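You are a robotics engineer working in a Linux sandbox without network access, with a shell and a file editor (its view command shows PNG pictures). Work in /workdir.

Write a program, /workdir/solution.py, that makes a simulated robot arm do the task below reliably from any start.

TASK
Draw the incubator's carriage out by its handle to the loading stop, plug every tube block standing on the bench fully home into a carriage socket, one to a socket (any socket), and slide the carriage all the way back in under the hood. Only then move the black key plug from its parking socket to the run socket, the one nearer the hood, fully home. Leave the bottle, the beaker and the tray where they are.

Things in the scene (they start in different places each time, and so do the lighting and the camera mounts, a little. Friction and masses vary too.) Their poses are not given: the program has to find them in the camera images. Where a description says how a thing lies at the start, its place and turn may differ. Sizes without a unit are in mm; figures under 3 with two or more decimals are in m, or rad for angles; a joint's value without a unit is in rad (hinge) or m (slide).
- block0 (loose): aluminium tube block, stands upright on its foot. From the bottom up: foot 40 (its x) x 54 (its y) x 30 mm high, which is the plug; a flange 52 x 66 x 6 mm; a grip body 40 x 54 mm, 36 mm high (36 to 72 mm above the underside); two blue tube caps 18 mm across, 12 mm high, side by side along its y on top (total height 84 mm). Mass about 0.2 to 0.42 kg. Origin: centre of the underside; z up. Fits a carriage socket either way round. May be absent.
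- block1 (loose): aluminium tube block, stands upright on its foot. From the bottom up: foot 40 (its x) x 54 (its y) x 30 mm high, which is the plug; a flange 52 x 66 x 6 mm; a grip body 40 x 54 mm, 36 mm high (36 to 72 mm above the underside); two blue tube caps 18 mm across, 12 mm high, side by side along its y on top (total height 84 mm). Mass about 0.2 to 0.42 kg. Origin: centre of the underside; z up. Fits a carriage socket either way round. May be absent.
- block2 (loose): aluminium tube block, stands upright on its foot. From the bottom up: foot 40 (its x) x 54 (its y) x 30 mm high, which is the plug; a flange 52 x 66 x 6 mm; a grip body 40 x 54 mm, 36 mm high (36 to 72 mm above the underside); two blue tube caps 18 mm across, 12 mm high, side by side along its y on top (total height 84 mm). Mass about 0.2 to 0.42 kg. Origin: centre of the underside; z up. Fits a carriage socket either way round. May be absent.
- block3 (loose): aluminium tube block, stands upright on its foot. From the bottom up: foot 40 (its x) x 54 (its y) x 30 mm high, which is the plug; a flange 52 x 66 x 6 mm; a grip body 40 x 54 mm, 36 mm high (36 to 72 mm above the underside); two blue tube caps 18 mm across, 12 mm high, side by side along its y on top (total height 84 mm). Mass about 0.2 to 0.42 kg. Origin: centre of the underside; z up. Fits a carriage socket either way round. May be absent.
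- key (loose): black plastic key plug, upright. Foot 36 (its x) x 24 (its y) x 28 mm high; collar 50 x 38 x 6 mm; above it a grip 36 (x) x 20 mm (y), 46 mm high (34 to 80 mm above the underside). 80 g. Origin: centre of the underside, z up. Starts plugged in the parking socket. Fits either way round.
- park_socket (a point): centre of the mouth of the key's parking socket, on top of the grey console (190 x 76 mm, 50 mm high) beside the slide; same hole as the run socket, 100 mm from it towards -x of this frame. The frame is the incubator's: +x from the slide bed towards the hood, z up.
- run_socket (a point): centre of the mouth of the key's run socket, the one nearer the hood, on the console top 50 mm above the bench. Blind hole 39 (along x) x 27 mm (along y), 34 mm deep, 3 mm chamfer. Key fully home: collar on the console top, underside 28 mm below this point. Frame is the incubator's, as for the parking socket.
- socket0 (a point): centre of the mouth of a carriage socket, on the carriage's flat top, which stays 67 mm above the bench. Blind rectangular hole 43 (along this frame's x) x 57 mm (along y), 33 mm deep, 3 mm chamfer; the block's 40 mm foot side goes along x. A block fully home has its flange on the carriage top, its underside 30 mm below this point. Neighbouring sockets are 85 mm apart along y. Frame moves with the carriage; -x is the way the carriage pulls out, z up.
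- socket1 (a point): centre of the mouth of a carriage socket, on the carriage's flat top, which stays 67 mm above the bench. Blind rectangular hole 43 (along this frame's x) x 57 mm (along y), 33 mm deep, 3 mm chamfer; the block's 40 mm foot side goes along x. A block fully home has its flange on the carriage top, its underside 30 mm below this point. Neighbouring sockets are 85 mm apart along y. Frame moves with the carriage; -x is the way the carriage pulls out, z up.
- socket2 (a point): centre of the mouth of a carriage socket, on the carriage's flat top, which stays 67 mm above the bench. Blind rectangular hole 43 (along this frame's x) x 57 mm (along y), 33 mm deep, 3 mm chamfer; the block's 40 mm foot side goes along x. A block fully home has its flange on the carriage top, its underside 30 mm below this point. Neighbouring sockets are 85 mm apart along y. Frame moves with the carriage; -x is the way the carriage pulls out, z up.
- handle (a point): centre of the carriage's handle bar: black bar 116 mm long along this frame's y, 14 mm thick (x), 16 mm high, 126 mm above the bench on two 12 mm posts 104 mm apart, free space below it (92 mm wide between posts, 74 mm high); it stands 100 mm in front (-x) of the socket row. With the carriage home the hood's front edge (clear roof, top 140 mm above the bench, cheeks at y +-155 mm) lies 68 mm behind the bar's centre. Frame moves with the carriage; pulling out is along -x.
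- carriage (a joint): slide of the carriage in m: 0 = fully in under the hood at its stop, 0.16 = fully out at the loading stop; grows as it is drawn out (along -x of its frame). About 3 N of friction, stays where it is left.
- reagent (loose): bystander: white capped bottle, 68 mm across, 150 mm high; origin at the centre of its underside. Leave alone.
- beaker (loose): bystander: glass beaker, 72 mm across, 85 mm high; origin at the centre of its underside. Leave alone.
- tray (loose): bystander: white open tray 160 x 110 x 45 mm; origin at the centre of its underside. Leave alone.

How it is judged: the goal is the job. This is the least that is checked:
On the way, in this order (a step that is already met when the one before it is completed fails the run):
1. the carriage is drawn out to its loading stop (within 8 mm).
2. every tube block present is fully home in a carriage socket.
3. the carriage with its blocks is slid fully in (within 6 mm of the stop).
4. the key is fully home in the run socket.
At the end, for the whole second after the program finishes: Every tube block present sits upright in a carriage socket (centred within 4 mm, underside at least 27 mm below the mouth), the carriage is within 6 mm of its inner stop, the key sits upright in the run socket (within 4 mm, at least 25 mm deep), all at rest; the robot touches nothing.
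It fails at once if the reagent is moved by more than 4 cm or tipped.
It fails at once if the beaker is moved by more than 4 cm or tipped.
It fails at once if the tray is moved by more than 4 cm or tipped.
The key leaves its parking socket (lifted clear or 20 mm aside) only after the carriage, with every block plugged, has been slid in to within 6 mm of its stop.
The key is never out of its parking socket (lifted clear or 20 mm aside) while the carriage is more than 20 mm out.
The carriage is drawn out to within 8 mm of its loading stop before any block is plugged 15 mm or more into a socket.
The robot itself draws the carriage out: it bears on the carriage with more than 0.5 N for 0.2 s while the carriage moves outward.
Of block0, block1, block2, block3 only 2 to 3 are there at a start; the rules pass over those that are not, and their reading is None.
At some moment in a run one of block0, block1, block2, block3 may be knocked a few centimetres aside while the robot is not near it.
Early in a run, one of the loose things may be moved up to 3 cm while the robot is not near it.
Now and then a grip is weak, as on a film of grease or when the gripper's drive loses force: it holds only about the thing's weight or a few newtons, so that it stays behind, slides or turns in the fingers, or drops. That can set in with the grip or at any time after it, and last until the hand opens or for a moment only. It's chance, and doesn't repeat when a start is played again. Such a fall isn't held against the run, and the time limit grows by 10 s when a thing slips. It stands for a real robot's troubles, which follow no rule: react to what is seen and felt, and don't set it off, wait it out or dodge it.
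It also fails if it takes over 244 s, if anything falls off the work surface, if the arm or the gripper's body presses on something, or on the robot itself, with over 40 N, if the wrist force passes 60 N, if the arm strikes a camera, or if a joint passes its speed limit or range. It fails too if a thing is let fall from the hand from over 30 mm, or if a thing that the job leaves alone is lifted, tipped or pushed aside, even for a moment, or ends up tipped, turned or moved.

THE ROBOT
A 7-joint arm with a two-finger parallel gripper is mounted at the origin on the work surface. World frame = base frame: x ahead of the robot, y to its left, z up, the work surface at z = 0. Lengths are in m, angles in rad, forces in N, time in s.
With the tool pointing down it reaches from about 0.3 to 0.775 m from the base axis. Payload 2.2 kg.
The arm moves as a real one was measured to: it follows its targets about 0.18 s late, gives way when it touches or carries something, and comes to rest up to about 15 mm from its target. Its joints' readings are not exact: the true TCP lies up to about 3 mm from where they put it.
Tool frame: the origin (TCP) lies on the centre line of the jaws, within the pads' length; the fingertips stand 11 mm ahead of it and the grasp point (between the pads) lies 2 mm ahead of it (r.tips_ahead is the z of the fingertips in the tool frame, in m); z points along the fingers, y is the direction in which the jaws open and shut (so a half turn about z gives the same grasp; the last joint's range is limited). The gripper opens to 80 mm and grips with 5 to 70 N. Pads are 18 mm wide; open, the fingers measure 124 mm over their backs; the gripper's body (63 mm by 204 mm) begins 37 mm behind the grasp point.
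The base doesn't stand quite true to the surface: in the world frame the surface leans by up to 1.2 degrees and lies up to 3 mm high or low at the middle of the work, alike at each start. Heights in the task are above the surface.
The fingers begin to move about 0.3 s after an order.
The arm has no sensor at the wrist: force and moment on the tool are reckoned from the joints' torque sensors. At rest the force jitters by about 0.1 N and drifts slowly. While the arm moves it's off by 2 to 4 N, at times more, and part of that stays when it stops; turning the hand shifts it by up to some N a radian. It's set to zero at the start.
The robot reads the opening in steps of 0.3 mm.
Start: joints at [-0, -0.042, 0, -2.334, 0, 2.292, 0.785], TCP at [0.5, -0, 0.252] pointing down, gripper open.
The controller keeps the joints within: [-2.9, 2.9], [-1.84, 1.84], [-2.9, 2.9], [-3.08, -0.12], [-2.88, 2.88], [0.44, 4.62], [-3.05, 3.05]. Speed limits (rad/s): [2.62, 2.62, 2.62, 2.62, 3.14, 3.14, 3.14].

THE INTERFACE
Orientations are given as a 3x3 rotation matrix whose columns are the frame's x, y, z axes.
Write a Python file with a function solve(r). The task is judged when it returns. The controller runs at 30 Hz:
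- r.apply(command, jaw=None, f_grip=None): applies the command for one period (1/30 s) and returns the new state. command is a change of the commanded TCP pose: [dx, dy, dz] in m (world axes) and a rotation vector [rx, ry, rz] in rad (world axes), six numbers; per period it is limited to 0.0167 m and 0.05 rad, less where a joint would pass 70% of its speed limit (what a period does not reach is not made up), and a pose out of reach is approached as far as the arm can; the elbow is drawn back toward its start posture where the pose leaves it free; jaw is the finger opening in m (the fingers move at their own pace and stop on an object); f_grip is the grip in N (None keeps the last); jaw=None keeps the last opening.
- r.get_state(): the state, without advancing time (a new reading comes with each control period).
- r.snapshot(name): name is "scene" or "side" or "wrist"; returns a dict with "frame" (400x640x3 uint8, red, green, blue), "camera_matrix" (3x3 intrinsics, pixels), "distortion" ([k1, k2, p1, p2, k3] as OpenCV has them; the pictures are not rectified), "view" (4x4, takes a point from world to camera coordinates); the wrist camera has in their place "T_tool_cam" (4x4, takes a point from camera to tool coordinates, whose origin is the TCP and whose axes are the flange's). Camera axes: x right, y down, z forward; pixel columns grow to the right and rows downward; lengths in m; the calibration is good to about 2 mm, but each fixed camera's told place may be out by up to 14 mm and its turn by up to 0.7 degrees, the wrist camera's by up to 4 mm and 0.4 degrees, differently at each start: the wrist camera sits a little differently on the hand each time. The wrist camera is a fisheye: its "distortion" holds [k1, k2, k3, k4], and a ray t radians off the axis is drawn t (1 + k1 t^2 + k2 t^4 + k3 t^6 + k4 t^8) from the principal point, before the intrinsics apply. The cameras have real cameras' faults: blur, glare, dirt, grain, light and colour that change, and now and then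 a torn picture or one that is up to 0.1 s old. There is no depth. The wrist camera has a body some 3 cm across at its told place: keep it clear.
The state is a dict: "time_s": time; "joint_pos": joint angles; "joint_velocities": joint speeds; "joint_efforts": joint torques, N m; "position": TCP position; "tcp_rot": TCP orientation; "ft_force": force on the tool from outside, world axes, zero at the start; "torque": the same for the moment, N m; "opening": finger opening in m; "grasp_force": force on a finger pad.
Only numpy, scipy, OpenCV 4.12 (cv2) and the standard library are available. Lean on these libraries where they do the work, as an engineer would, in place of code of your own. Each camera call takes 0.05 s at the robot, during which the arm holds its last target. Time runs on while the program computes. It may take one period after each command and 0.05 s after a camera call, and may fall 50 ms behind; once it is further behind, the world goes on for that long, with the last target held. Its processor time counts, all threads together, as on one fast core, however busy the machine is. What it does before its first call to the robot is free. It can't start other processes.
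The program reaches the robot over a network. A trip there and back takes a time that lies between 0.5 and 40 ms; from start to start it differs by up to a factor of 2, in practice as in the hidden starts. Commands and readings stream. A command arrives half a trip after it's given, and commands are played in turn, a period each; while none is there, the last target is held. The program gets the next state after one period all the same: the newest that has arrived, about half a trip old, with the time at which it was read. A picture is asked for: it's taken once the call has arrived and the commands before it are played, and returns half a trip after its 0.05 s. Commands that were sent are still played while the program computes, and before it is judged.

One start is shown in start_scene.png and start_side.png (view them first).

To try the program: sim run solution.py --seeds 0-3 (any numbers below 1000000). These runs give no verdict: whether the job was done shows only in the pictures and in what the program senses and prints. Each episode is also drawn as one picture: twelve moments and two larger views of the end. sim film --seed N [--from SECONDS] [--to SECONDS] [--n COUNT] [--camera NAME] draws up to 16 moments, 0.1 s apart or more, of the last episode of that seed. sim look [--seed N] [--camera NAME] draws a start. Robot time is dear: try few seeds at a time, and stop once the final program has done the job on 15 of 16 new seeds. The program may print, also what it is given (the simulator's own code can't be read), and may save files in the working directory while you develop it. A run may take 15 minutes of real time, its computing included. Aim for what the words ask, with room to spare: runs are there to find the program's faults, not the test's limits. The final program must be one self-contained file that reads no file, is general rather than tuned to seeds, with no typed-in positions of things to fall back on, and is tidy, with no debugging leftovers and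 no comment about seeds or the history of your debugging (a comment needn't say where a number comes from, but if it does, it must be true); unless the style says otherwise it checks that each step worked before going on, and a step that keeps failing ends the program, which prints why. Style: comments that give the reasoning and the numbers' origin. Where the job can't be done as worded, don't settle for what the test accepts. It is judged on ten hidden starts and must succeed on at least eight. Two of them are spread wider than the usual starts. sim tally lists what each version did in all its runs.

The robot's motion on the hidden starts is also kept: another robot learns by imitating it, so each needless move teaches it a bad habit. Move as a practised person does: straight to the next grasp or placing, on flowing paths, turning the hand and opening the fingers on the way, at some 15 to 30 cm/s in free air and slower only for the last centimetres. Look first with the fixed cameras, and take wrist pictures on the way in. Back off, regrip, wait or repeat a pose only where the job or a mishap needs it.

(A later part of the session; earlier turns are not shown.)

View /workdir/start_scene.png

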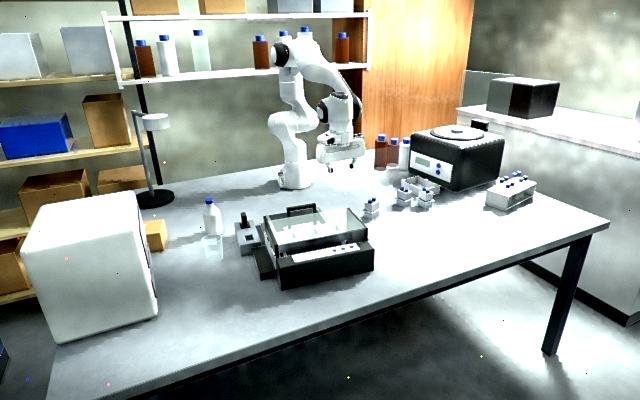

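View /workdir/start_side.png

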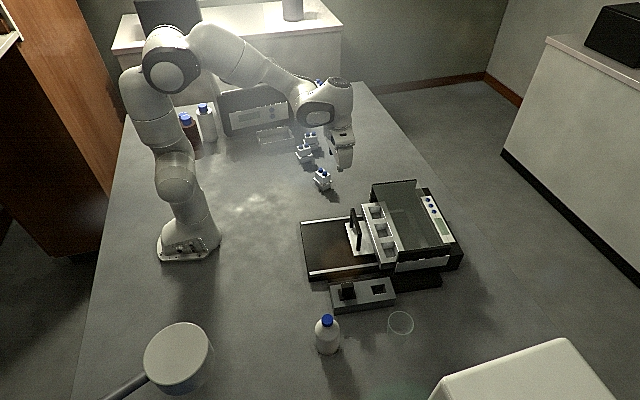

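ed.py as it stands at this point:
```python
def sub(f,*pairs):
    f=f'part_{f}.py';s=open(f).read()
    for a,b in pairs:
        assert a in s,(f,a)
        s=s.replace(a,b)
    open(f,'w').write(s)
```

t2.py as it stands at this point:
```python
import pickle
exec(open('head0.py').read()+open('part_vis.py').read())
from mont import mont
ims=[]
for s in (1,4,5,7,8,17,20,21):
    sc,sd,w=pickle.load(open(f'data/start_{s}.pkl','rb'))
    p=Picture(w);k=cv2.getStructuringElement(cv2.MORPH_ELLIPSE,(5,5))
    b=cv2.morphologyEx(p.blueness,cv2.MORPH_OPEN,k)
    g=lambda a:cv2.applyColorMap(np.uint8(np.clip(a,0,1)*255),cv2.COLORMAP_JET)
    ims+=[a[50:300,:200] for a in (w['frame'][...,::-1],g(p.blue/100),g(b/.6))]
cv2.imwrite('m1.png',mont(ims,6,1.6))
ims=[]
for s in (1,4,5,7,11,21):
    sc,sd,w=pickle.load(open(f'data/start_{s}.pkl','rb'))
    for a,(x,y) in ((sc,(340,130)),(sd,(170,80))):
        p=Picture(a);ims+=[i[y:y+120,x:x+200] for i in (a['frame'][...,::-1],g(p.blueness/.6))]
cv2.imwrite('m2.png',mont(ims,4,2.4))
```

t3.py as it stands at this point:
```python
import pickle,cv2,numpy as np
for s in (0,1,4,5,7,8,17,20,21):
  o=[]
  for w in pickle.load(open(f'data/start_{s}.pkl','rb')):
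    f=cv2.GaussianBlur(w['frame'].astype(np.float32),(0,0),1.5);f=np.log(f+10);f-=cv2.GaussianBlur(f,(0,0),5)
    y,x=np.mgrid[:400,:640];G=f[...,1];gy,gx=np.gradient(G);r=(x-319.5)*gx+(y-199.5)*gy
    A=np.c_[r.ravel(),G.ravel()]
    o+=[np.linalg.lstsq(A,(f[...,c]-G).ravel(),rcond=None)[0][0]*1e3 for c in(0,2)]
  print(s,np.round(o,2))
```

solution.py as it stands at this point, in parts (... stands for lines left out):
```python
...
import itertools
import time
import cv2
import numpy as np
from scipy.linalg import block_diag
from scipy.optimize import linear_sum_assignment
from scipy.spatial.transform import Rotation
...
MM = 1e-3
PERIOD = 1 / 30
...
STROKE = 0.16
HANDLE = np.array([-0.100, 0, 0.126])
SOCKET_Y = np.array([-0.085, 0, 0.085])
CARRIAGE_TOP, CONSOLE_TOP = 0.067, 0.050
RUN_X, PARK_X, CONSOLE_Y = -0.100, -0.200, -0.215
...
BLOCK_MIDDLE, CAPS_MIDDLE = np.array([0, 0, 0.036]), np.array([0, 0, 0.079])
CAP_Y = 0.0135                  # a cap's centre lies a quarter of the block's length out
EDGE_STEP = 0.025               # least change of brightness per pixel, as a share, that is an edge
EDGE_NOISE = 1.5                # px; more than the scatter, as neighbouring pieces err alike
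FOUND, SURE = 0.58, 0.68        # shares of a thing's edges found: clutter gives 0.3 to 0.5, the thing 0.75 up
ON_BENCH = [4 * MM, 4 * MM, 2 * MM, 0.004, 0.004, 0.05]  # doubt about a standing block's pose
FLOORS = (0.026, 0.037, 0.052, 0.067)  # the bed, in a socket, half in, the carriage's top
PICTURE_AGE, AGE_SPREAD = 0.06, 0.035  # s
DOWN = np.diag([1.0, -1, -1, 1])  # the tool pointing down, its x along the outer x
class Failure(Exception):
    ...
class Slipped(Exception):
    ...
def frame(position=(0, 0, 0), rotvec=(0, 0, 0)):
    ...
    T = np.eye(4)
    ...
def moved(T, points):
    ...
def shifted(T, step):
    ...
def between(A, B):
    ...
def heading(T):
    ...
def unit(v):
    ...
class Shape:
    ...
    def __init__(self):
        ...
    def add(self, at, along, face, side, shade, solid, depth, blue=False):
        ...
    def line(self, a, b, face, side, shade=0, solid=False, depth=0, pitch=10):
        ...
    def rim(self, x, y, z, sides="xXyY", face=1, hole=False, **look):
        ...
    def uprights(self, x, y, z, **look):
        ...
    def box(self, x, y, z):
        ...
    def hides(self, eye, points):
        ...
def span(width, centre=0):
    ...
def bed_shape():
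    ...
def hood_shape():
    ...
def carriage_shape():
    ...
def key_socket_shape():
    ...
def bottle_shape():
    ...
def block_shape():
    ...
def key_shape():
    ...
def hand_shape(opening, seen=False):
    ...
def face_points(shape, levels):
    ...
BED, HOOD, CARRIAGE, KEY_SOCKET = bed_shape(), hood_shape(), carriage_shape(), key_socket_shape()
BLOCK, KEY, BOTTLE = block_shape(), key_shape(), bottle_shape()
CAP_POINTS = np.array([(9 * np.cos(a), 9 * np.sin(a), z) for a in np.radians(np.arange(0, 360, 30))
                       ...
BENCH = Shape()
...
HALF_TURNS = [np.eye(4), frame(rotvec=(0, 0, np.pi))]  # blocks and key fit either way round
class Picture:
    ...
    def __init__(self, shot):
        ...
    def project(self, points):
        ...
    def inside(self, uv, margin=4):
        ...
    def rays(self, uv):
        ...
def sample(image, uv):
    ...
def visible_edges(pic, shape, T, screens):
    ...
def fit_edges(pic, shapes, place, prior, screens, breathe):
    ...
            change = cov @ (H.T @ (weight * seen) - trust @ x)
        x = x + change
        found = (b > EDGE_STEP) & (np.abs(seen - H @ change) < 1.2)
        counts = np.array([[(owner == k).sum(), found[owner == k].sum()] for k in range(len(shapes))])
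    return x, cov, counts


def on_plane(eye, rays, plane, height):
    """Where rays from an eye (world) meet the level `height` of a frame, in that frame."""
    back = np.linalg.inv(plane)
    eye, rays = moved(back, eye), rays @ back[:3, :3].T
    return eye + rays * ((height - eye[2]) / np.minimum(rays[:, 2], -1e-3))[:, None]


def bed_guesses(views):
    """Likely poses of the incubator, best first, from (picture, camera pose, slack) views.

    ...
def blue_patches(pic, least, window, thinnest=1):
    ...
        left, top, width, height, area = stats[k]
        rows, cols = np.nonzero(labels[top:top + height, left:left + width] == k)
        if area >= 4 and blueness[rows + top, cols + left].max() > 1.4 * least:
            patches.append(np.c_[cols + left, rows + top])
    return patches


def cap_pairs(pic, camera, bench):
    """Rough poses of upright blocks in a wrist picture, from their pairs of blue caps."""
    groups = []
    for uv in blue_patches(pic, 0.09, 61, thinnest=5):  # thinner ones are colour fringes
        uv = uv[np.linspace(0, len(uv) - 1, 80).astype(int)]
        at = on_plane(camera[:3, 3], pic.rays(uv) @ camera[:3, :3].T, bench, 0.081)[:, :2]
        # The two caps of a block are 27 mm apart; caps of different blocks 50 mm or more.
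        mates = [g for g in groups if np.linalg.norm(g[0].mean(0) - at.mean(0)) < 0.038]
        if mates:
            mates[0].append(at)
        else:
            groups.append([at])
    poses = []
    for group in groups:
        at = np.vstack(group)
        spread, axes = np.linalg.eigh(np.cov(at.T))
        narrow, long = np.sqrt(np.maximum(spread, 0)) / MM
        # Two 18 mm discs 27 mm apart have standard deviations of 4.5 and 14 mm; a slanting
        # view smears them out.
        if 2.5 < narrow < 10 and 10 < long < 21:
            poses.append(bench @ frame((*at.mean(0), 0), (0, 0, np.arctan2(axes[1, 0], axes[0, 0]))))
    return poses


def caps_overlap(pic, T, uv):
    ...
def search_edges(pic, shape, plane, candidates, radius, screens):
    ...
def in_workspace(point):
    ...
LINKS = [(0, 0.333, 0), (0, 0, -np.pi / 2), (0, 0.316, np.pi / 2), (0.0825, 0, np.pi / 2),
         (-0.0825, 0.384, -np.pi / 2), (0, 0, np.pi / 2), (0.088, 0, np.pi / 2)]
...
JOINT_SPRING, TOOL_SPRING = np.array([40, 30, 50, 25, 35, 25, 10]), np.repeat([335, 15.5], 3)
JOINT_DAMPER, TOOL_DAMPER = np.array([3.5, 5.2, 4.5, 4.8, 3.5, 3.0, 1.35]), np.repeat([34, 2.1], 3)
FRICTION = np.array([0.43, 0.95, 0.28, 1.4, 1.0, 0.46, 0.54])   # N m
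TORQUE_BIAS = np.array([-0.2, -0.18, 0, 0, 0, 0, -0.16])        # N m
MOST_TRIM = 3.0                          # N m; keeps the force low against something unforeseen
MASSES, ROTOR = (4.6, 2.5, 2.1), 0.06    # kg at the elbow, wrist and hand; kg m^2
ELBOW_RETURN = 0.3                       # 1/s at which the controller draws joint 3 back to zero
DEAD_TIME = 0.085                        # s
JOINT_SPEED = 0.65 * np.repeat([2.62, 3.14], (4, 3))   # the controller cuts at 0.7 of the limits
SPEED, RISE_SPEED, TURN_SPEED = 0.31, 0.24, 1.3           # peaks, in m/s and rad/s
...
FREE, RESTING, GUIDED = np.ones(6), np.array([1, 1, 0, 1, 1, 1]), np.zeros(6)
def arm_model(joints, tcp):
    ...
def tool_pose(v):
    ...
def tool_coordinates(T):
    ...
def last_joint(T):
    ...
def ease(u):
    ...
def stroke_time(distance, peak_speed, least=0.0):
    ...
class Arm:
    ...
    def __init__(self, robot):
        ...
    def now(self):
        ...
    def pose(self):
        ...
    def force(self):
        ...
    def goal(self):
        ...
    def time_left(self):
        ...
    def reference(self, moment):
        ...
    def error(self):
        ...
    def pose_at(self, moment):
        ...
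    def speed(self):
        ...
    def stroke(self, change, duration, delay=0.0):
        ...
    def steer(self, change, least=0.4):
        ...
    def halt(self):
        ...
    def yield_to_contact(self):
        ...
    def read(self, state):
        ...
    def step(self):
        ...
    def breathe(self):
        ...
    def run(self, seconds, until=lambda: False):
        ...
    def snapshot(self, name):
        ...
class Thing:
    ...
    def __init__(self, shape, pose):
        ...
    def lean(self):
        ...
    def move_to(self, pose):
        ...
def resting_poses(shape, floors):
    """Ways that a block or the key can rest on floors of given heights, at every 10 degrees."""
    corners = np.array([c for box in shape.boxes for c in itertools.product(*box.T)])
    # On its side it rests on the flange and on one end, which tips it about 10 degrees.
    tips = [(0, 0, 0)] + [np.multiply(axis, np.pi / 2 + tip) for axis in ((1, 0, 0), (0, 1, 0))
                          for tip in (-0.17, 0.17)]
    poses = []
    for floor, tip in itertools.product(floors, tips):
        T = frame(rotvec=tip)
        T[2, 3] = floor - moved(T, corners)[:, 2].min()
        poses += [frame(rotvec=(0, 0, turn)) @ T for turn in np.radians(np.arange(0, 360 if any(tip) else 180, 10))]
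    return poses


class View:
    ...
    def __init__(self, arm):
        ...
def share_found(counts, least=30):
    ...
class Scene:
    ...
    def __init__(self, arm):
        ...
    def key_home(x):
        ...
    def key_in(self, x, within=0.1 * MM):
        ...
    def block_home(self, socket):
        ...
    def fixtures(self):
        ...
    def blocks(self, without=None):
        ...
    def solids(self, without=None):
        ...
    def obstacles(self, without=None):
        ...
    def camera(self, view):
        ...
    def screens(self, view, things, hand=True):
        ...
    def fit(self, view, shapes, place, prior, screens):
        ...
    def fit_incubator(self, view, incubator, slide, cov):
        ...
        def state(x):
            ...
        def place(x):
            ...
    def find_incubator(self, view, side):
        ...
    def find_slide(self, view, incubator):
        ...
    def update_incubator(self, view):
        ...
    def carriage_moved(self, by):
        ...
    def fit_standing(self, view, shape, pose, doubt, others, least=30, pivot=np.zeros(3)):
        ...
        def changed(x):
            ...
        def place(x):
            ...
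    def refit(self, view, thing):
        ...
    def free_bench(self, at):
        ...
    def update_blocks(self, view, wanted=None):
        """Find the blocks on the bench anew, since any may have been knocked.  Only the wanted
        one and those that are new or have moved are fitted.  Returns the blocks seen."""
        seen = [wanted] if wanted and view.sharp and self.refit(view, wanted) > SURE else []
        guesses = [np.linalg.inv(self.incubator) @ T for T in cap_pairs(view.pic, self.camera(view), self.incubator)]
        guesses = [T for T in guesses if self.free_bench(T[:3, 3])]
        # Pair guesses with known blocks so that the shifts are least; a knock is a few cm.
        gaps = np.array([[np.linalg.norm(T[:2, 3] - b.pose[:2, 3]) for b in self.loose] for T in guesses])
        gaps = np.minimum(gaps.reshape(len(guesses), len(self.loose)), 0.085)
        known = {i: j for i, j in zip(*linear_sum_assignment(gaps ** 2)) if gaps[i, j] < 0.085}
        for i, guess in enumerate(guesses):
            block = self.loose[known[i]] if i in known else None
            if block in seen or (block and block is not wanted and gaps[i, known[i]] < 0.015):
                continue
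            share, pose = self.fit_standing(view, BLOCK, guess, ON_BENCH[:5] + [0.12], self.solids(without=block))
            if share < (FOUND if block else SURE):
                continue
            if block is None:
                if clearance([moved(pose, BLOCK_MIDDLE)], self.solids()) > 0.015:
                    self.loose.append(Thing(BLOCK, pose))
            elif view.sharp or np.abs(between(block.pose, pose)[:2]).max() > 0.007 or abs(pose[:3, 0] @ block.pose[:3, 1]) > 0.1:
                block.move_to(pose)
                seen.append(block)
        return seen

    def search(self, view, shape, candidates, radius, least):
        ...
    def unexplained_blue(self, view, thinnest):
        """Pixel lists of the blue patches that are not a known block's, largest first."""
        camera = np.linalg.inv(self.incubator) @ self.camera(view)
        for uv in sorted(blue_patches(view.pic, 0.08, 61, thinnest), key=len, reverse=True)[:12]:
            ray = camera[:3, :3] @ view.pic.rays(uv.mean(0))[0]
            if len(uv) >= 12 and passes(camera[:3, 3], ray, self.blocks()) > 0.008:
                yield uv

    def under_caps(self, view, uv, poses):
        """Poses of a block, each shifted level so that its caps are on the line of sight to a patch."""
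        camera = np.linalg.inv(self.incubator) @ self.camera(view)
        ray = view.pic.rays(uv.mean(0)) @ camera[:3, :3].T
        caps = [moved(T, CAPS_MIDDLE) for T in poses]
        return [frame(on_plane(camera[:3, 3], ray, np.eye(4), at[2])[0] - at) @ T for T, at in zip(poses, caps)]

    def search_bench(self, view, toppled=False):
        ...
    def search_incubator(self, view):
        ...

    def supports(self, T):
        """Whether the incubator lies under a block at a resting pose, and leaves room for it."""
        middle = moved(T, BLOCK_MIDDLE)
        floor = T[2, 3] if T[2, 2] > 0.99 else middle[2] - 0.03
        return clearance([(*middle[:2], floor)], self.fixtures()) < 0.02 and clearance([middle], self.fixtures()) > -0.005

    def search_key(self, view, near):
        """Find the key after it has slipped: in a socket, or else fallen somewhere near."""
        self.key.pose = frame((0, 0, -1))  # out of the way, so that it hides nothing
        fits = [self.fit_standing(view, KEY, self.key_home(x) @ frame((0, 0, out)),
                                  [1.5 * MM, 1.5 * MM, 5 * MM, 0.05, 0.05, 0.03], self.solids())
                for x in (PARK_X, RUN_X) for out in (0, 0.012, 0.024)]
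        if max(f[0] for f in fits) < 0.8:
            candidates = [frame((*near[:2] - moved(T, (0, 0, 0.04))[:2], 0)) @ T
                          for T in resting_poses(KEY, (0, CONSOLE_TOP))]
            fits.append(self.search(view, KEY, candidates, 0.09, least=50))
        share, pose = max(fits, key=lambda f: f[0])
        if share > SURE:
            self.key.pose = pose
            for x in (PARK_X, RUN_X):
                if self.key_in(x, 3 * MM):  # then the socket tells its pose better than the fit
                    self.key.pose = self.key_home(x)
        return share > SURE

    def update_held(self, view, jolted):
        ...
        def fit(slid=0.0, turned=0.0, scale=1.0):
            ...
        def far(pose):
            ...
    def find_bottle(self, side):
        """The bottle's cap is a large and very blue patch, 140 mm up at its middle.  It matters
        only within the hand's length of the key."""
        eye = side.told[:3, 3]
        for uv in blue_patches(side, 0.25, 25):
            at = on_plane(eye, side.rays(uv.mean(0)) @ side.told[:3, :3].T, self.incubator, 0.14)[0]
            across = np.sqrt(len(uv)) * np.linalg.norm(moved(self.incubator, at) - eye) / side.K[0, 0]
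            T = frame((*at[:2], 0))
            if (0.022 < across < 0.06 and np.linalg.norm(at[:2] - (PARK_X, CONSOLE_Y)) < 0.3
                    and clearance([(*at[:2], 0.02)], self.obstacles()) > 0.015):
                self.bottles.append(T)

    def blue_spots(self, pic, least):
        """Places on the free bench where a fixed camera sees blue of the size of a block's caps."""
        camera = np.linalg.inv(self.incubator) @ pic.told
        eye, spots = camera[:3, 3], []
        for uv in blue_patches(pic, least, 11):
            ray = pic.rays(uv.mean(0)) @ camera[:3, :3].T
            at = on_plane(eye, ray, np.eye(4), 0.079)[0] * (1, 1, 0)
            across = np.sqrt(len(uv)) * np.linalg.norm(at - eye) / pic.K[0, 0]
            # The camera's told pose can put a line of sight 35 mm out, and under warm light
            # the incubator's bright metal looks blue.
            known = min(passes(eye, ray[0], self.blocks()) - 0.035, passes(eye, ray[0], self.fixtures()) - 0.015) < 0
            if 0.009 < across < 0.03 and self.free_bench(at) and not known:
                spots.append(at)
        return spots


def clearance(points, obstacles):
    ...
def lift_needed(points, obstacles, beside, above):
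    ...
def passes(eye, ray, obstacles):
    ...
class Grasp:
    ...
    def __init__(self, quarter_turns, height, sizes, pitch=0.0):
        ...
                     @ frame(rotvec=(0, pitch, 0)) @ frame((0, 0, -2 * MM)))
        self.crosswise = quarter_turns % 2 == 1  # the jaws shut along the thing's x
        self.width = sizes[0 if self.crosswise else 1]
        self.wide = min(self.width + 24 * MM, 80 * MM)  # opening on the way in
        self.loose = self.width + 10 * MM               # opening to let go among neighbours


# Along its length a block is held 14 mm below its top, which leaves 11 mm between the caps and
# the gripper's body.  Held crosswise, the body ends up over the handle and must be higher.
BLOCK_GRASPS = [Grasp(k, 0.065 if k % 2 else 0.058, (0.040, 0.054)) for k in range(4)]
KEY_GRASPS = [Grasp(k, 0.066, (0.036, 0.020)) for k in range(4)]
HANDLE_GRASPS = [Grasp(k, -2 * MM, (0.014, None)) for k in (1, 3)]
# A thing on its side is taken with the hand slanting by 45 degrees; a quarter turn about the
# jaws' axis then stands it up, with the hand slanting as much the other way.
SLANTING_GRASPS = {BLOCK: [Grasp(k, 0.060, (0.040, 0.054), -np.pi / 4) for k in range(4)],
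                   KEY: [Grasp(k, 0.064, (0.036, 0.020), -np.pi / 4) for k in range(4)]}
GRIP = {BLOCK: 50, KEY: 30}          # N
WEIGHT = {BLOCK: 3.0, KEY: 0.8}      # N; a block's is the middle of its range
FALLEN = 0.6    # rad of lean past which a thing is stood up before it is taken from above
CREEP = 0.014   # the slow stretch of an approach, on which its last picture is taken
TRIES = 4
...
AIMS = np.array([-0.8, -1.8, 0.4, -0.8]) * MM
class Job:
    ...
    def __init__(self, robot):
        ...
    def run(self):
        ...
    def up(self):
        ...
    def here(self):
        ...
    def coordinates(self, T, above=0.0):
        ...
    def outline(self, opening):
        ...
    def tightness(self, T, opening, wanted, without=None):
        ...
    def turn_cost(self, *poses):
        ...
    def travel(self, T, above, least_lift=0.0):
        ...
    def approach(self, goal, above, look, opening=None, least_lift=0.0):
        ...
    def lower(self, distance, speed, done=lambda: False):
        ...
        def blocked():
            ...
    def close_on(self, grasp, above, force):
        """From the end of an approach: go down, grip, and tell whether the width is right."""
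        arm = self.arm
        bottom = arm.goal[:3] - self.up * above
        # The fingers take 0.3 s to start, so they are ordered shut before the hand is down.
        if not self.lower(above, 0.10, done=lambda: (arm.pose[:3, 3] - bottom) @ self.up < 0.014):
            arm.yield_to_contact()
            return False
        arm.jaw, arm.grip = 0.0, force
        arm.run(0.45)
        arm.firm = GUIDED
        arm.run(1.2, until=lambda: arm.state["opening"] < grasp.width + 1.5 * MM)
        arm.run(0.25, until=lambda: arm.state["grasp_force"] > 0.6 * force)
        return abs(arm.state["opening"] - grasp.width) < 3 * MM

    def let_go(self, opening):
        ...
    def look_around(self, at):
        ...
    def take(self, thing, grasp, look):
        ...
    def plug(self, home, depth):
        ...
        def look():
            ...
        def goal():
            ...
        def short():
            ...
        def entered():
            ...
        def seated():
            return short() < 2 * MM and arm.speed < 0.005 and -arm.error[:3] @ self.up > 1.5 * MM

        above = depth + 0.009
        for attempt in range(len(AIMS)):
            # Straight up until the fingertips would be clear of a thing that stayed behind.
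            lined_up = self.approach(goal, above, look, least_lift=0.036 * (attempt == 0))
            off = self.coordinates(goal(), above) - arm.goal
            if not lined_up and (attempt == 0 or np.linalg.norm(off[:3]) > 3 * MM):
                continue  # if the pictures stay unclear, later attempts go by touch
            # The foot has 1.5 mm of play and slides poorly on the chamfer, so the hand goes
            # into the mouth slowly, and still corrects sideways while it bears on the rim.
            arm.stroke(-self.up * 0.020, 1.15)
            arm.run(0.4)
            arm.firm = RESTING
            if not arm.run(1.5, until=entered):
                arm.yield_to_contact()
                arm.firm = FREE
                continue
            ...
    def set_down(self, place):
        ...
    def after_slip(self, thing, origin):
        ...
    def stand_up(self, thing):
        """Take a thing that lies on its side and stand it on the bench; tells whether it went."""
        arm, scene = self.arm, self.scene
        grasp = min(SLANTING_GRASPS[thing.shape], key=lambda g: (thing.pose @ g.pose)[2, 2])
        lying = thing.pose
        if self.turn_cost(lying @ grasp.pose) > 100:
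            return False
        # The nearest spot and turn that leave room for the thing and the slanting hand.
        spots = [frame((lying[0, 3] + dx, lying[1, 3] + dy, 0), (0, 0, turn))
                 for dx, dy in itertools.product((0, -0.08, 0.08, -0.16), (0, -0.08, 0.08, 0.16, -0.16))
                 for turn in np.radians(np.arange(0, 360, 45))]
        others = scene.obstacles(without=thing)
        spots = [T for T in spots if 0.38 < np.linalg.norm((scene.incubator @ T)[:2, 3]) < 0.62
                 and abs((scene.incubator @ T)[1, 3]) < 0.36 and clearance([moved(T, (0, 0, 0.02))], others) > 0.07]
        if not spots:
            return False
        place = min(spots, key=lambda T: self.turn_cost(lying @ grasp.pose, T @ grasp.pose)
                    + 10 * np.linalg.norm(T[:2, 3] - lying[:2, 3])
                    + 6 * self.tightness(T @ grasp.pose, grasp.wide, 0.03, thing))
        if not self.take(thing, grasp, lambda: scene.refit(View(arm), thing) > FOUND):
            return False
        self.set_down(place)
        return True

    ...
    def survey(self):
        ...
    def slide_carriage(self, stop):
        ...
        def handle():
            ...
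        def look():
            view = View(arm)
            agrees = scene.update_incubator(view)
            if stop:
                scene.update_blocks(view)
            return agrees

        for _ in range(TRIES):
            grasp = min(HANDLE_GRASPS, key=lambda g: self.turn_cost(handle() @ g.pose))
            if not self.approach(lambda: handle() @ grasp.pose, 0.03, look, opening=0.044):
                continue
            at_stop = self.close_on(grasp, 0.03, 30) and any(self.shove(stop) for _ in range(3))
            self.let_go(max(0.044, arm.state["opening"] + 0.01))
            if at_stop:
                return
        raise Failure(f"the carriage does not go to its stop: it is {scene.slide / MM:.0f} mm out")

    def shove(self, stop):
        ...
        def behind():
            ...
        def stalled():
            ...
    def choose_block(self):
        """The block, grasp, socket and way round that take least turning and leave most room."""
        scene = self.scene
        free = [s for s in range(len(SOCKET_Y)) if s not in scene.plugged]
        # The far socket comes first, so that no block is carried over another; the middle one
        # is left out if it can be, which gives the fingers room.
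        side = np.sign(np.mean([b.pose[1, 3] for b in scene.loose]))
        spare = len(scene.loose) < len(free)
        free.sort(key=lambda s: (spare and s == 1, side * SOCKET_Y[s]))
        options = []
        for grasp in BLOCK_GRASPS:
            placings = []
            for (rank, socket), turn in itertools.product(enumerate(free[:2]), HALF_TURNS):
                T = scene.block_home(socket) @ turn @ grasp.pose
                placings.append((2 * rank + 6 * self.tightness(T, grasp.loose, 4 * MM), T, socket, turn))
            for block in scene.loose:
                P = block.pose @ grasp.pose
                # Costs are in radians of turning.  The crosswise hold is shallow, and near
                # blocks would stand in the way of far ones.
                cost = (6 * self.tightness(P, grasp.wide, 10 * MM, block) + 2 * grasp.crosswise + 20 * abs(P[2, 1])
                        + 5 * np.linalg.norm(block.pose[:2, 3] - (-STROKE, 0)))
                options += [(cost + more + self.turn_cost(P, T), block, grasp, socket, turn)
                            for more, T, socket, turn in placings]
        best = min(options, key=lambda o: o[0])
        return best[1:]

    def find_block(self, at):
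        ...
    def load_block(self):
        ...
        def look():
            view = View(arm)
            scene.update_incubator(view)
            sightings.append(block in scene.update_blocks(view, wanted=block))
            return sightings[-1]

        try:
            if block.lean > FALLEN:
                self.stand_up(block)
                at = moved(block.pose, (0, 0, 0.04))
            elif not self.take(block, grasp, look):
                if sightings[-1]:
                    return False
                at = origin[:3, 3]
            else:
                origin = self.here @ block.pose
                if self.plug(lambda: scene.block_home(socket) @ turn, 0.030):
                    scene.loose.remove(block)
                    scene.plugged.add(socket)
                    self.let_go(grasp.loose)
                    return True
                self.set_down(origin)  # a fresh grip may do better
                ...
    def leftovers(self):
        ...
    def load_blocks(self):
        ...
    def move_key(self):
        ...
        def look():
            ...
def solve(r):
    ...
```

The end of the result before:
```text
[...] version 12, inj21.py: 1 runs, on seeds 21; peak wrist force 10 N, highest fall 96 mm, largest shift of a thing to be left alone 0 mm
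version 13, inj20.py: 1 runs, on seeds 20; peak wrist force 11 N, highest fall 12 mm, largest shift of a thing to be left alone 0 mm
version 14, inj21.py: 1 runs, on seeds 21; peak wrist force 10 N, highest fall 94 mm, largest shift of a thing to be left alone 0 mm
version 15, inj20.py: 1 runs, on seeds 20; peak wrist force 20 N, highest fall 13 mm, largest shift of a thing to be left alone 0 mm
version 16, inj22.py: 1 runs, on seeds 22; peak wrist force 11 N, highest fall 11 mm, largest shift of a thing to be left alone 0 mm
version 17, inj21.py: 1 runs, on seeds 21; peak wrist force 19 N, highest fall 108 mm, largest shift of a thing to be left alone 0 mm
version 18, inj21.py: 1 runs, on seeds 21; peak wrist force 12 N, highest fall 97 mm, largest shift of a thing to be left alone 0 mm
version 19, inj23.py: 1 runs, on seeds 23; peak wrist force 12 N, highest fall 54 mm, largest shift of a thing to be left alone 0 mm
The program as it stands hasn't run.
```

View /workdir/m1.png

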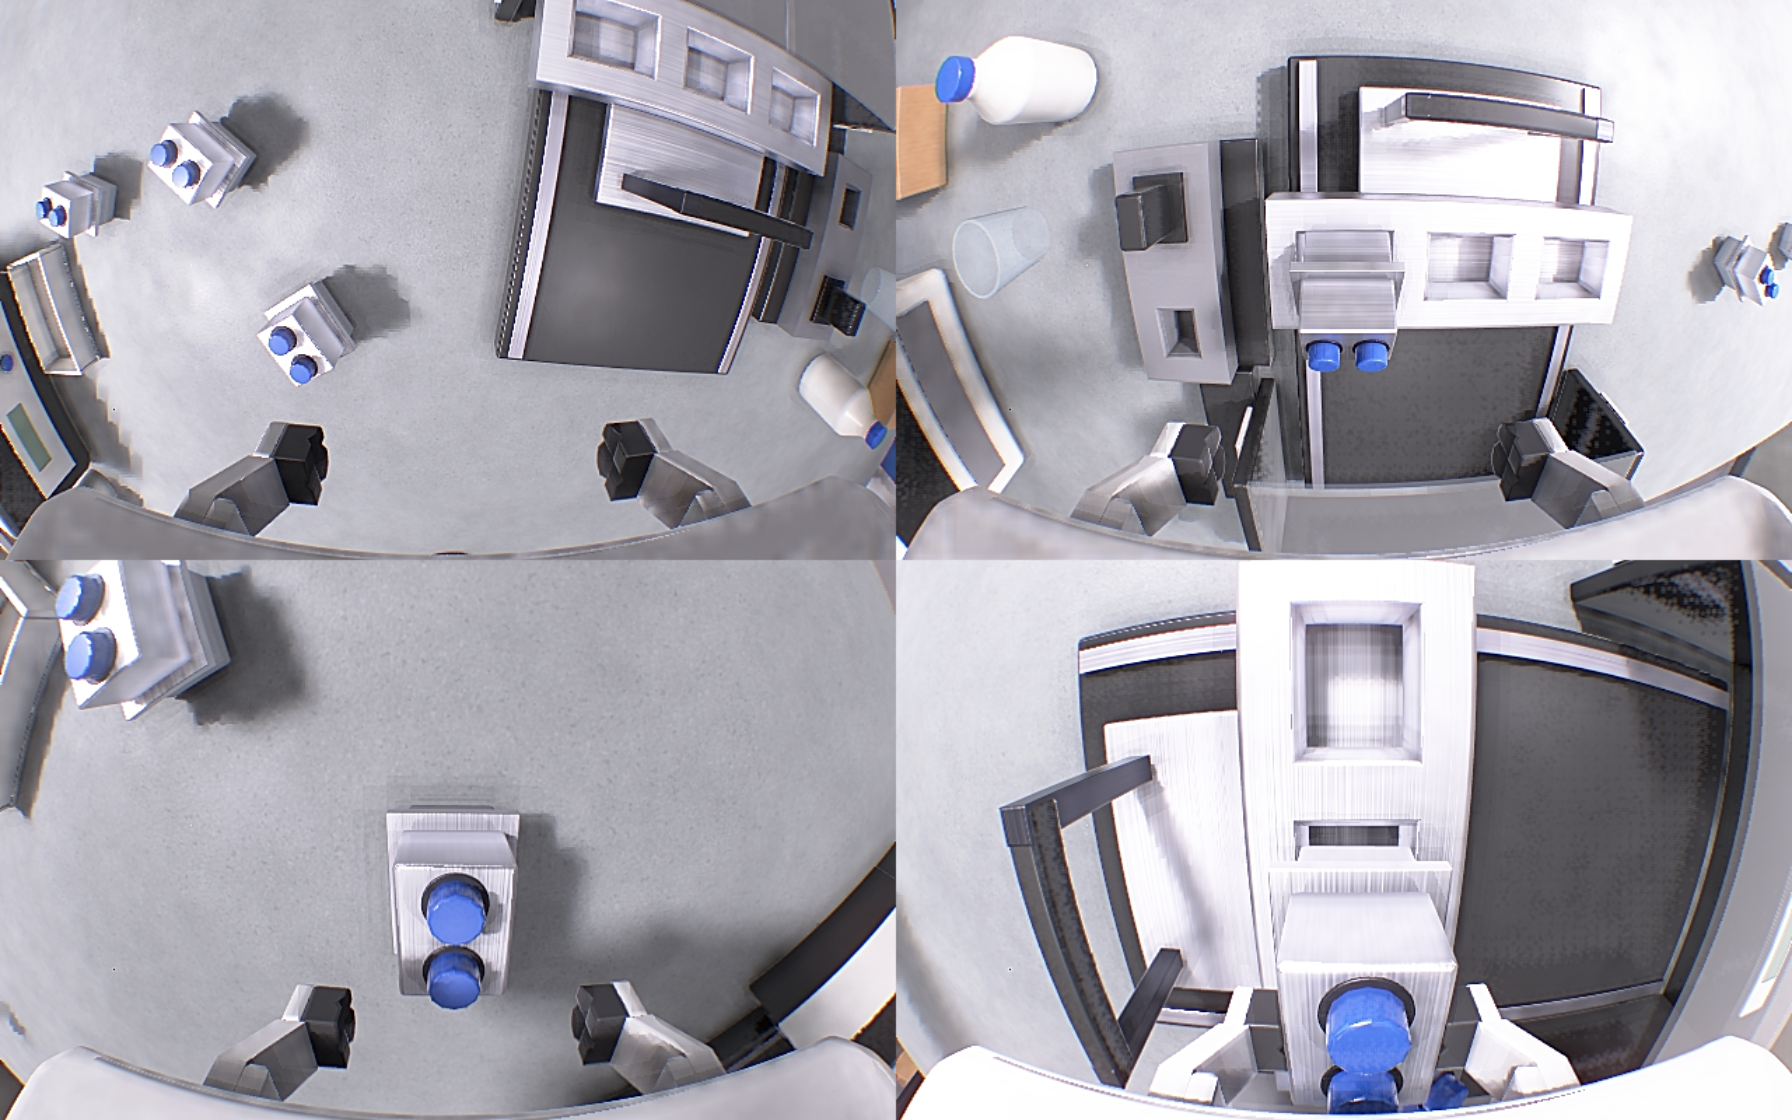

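```bash
cd /workdir; export OPENBLAS_NUM_THREADS=1; python3 - <<'P'
from ed import sub
sub('job',('''# Along its length a block is held 14 mm below its top, which leaves 11 mm between the caps and
# the gripper's body.  Held crosswise, the body ends up over the handle and must be higher.
BLOCK_GRASPS = [Grasp(k, 0.065 if k % 2 else 0.058,''','''# Along its length a block is held 61 mm up: the pads are on its body, the caps are 14 mm from
# the gripper's body, and the fingertips stay above the tray's 45 mm.  Held crosswise, the
# gripper's body ends up over the handle and must be higher.
BLOCK_GRASPS = [Grasp(k, 0.067 if k % 2 else 0.061,'''),
("            lined_up = self.approach(goal, above, look, least_lift=0.036 * (attempt == 0))\n","            lined_up = self.approach(goal, above, look, least_lift=0.036 * (attempt == 0))\n"))
s=open('part_head.py').read().rstrip()+'\n\n\n';open('part_head.py','w').write(s)
s=open('part_vis.py').read().replace("#MODEL\n\n\n","#MODEL\n\n\n");open('part_vis.py','w').write(s)
P
python3 build.py; python3 -m pyflakes solution.py 2>&1 | head; awk 'length>115{print FILENAME":"FNR": "length}' solution.py; grep -n -i -E "seed|debug|DBG|say\(|LOG|JOB\b" solution.py | grep -v -i "job" ; python3 - <<'P'
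import ast,re,collections
src=open('solution.py').read();t=ast.parse(src)
c=collections.Counter(re.findall(r'\w+',re.sub(r'#.*','',src)))
names=set()
for n in ast.walk(t):
    if isinstance(n,(ast.FunctionDef,ast.ClassDef)): names.add(n.name)
    if isinstance(n,ast.Name) and isinstance(n.ctx,ast.Store): names.add(n.id)
    if isinstance(n,ast.Attribute) and isinstance(n.ctx,ast.Store): names.add(n.attr)
    if isinstance(n,ast.arg): names.add(n.arg)
print([n for n in names if c[n]<2])
for f in ast.walk(t):
    if isinstance(f,ast.FunctionDef):
        st={n.id for n in ast.walk(f) if isinstance(n,ast.Name) and isinstance(n.ctx,ast.Store)}|{a.arg for a in f.args.args}
        ld={n.id for n in ast.walk(f) if isinstance(n,ast.Name) and isinstance(n.ctx,ast.Load)}
        if st-ld-{'_','self'}: print(f.name,st-ld)
print([m.start() and src[:m.start()].count('\n') for m in re.finditer(r'\n\n\n\n',src)])
P
sed -n 1,60p solution.py; grep -n "def search_key" -A22 solution.py
```

```text
solution.py:822: 116
solution.py:1033: 117
solution.py:1049: 129
solution.py:1116: 122
solution.py:1197: 117
solution.py:1551: 116
450:        plans.append((np.log(sample(pic.grey, uv) + 15), pic.inside(uv).astype(np.float32), slack))
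474:    blueness = cv2.morphologyEx(np.maximum(pic.blueness, 0), cv2.MORPH_TOPHAT,
477:    mask = cv2.morphologyEx(mask, cv2.MORPH_OPEN, cv2.getStructuringElement(cv2.MORPH_ELLIPSE, (thinnest,) * 2))
570:# joints have dry friction.  These values were fitted to logged free moves, which they predict
[]
[]
"""Load the incubator: draw the carriage out, plug the tube blocks in, shut it, move the key.

Seeing.  The incubator, the blocks and the key are found by fitting their edges to wrist
pictures.  One Kalman filter holds the incubator's pose, the carriage's slide and the error in
the wrist camera's mount.  A held thing and its socket are measured in the same picture, so the
errors of the mount and of the joint readings drop out where it matters.  The fixed cameras
help to find the incubator, tell where the bottle is, and point to blocks the wrist has missed.

Moving.  A motion is a sum of overlapping smooth strokes (up, across, down), and what a picture
on the way corrects is one more stroke, so the hand need not stop to look.
"""
import itertools
import time

import cv2
import numpy as np
from scipy.linalg import block_diag
from scipy.optimize import linear_sum_assignment
from scipy.spatial.transform import Rotation

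cv2.setNumThreads(1)  # the time of all threads is counted, so more of them gain nothing

MM = 1e-3
PERIOD = 1 / 30

# Places in the incubator's frame (see the shapes below).
STROKE = 0.16
HANDLE = np.array([-0.100, 0, 0.126])
SOCKET_Y = np.array([-0.085, 0, 0.085])
CARRIAGE_TOP, CONSOLE_TOP = 0.067, 0.050
RUN_X, PARK_X, CONSOLE_Y = -0.100, -0.200, -0.215

# Places in a block's frame.
BLOCK_MIDDLE, CAPS_MIDDLE = np.array([0, 0, 0.036]), np.array([0, 0, 0.079])
CAP_Y = 0.0135                  # a cap's centre lies a quarter of the block's length out

EDGE_STEP = 0.025               # least change of brightness per pixel, as a share, that is an edge
EDGE_NOISE = 1.5                # px; more than the scatter, as neighbouring pieces err alike
FOUND, SURE = 0.58, 0.68        # shares of a thing's edges found: clutter gives 0.3 to 0.5, the thing 0.75 up
ON_BENCH = [4 * MM, 4 * MM, 2 * MM, 0.004, 0.004, 0.05]  # doubt about a standing block's pose
FLOORS = (0.026, 0.037, 0.052, 0.067)  # the bed, in a socket, half in, the carriage's top
PICTURE_AGE, AGE_SPREAD = 0.06, 0.035  # s
DOWN = np.diag([1.0, -1, -1, 1])  # the tool pointing down, its x along the outer x


class Failure(Exception):
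    """A step that cannot be made to work; it ends the program."""


class Slipped(Exception):
    """The fingers have closed further than the held thing would let them."""


# ---------------------------------------------------------------- geometry

def frame(position=(0, 0, 0), rotvec=(0, 0, 0)):
    """4x4 pose from a position and a rotation vector."""
    T = np.eye(4)
    T[:3, :3] = cv2.Rodrigues(np.array(rotvec, float))[0]
    T[:3, 3] = position
1118:    def search_key(self, view, near):
1119-        """Find the key after it has slipped: in a socket, or else fallen somewhere near."""
1120-        self.key.pose = frame((0, 0, -1))  # out of the way, so that it hides nothing
1121-        fits = [self.fit_standing(view, KEY, self.key_home(x) @ frame((0, 0, out)),
1122-                                  [1.5 * MM, 1.5 * MM, 5 * MM, 0.05, 0.05, 0.03], self.solids())
1123-                for x in (PARK_X, RUN_X) for out in (0, 0.012, 0.024)]
1124-        if max(f[0] for f in fits) < 0.8:
1125-            candidates = [frame((*near[:2] - moved(T, (0, 0, 0.04))[:2], 0)) @ T
1126-                          for T in resting_poses(KEY, (0, CONSOLE_TOP))]
1127-            fits.append(self.search(view, KEY, candidates, 0.09, least=50))
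1128-        share, pose = max(fits, key=lambda f: f[0])
1129-        if share > SURE:
1130-            self.key.pose = pose
1131-            for x in (PARK_X, RUN_X):
1132-                if self.key_in(x, 3 * MM):  # then the socket tells its pose better than the fit
1133-                    self.key.pose = self.key_home(x)
1134-        return share > SURE
1135-
1136-    def update_held(self, view, jolted):
1137-        """Measure how the held thing sits in the fingers; tells whether it was found there.
1138-
1139-        Each fit starts afresh from how it was gripped: its distance from the camera is weakly
1140-        seen, and would wander if one fit were built on another.
```

```bash
cd /workdir; export OPENBLAS_NUM_THREADS=1; python3 - <<'P'
from ed import sub
sub('scene',('''            elif view.sharp or np.abs(between(block.pose, pose)[:2]).max() > 0.007 or abs(pose[:3, 0] @ block.pose[:3, 1]) > 0.1:
                block.move_to(pose)
''','''                continue
            shift = np.linalg.norm(pose[:2, 3] - block.pose[:2, 3])
            if shift > 0.02:
                print(f"a block is {shift / MM:.0f} mm from where it was last seen")
            # A smeared picture overrules the last one only if it shows a clear shift or turn.
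            if view.sharp or shift > 0.008 or abs(pose[:3, 0] @ block.pose[:3, 1]) > 0.1:
                block.move_to(pose)
'''),
('''        return clearance([(*middle[:2], floor)], self.fixtures()) < 0.02 and clearance([middle], self.fixtures()) > -0.005
''','''        borne = clearance([(*middle[:2], floor)], self.fixtures()) < 0.02
        return borne and clearance([middle], self.fixtures()) > -0.005
'''),
('''        guesses = [np.linalg.inv(self.incubator) @ T for T in cap_pairs(view.pic, self.camera(view), self.incubator)]
        guesses = [T for T in guesses if self.free_bench(T[:3, 3])]
''','''        camera = np.linalg.inv(self.incubator) @ self.camera(view)
        guesses = [T for T in cap_pairs(view.pic, camera) if self.free_bench(T[:3, 3])]
'''),
('''            known = min(passes(eye, ray[0], self.blocks()) - 0.035, passes(eye, ray[0], self.fixtures()) - 0.015) < 0
''','''            known = passes(eye, ray[0], self.blocks()) < 0.035 or passes(eye, ray[0], self.fixtures()) < 0.015
'''),
("on_plane(camera[:3, 3], ray, np.eye(4), at[2])","on_plane(camera[:3, 3], ray, at[2])"),
("on_plane(eye, ray, np.eye(4), 0.079)","on_plane(eye, ray, CAPS_MIDDLE[2])"),
('''        eye = side.told[:3, 3]
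''','''        camera = np.linalg.inv(self.incubator) @ side.told
        eye = camera[:3, 3]
'''),
("on_plane(eye, side.rays(uv.mean(0)) @ side.told[:3, :3].T, self.incubator, 0.14)[0]","on_plane(eye, side.rays(uv.mean(0)) @ camera[:3, :3].T, 0.14)[0]"),
("np.linalg.norm(moved(self.incubator, at) - eye)","np.linalg.norm(at - eye)"),
('''            T = frame((*at[:2], 0))
''',''),("self.bottles.append(T)","self.bottles.append(frame((*at[:2], 0)))"),
('''        poses += [frame(rotvec=(0, 0, turn)) @ T for turn in np.radians(np.arange(0, 360 if any(tip) else 180, 10))]
''','''        turns = np.radians(np.arange(0, 360 if any(tip) else 180, 10))
        poses += [frame(rotvec=(0, 0, turn)) @ T for turn in turns]
'''))
sub('find',('''def on_plane(eye, rays, plane, height):
    """Where rays from an eye (world) meet the level `height` of a frame, in that frame."""
    back = np.linalg.inv(plane)
    eye, rays = moved(back, eye), rays @ back[:3, :3].T
''','''def on_plane(eye, rays, height):
    """Where downward rays from an eye meet a level."""
'''),("def cap_pairs(pic, camera, bench):","def cap_pairs(pic, camera):"),(".T, bench, 0.081)",".T, 0.081)"),("poses.append(bench @ frame(","poses.append(frame("),
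("from their pairs of blue caps.\"\"\"","from their pairs of blue caps.\n    The camera's pose is given over a bench at z = 0.\"\"\""))
sub('job',('''                arm.yield_to_contact()
                arm.firm = FREE
                continue
''','''                print("caught on the socket's rim")
                arm.yield_to_contact()
                arm.firm = FREE
                continue
'''),
('''            if at_stop:
                return
''','''            if at_stop:
                print(f"the carriage is {'out' if stop else 'in'}")
                return
'''),
('''                    self.let_go(grasp.loose)
''','''                    self.let_go(grasp.loose)
                    print(f"a block is plugged into socket {socket}")
'''),
('''                cost = (6 * self.tightness(P, grasp.wide, 10 * MM, block) + 2 * grasp.crosswise + 20 * abs(P[2, 1])
                        + 5 * np.linalg.norm(block.pose[:2, 3] - (-STROKE, 0)))
''','''                cost = (6 * self.tightness(P, grasp.wide, 10 * MM, block) + 2 * grasp.crosswise
                        + 20 * abs(P[2, 1]) + 5 * np.linalg.norm(block.pose[:2, 3] - (-STROKE, 0)))
'''),
('''                # Costs are in radians of turning.  The crosswise hold is shallow, and near
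                # blocks would stand in the way of far ones.
''','''                # Costs are in radians of turning.  The crosswise hold is shallow, the jaws
                # should shut level, and near blocks would stand in the way of far ones.
'''),
('''        spots = [T for T in spots if 0.38 < np.linalg.norm((scene.incubator @ T)[:2, 3]) < 0.62
                 and abs((scene.incubator @ T)[1, 3]) < 0.36 and clearance([moved(T, (0, 0, 0.02))], others) > 0.07]
''','''        spots = [T for T in spots if 0.38 < np.linalg.norm((scene.incubator @ T)[:2, 3]) < 0.62
                 and abs((scene.incubator @ T)[1, 3]) < 0.36
                 and clearance([moved(T, (0, 0, 0.02))], others) > 0.07]
'''))
P
python3 build.py; grep -n on_plane solution.py; python3 - <<'P'
import pickle
from solution import *
class Fake:
    def __init__(s,sn): s.sn={a['name']:a for a in sn}
    def get_state(s): return s.sn['wrist']['st']
    def snapshot(s,n): return s.sn[n]
    def apply(s,*a,**k): return s.get_state()
for s in range(24):
    j=Job(Fake(pickle.load(open(f'data/start_{s}.pkl','rb'))));j.survey();j.scene.find_bottle(j.arm.snapshot('side'))
    print(s,len(j.scene.loose),len(j.scene.bottles),len(j.leftovers()),end=' | ')
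P
```

```text
429:def on_plane(eye, rays, height):
492:        at = on_plane(camera[:3, 3], pic.rays(uv) @ camera[:3, :3].T, 0.081)[:, :2]
1080:        return [frame(on_plane(camera[:3, 3], ray, at[2])[0] - at) @ T for T, at in zip(poses, caps)]
1187:            at = on_plane(eye, side.rays(uv.mean(0)) @ camera[:3, :3].T, 0.14)[0]
1199:            at = on_plane(eye, ray, CAPS_MIDDLE[2])[0] * (1, 1, 0)
0 3 1 0 | 1 3 0 0 | 2 2 1 0 | 3 2 1 0 | 4 2 1 0 | 5 2 0 0 | 6 2 1 0 | 7 2 1 0 | 8 3 1 0 | 9 3 1 0 | 10 3 1 0 | 11 2 1 0 | 12 3 1 0 | 13 3 1 0 | 14 2 1 0 | 15 2 1 0 | 16 3 1 0 | 17 2 1 0 | 18 2 1 0 | 19 2 1 0 | 20 2 1 0 | 21 3 1 0 | 22 2 1 0 | 23 3 1 0 |
```

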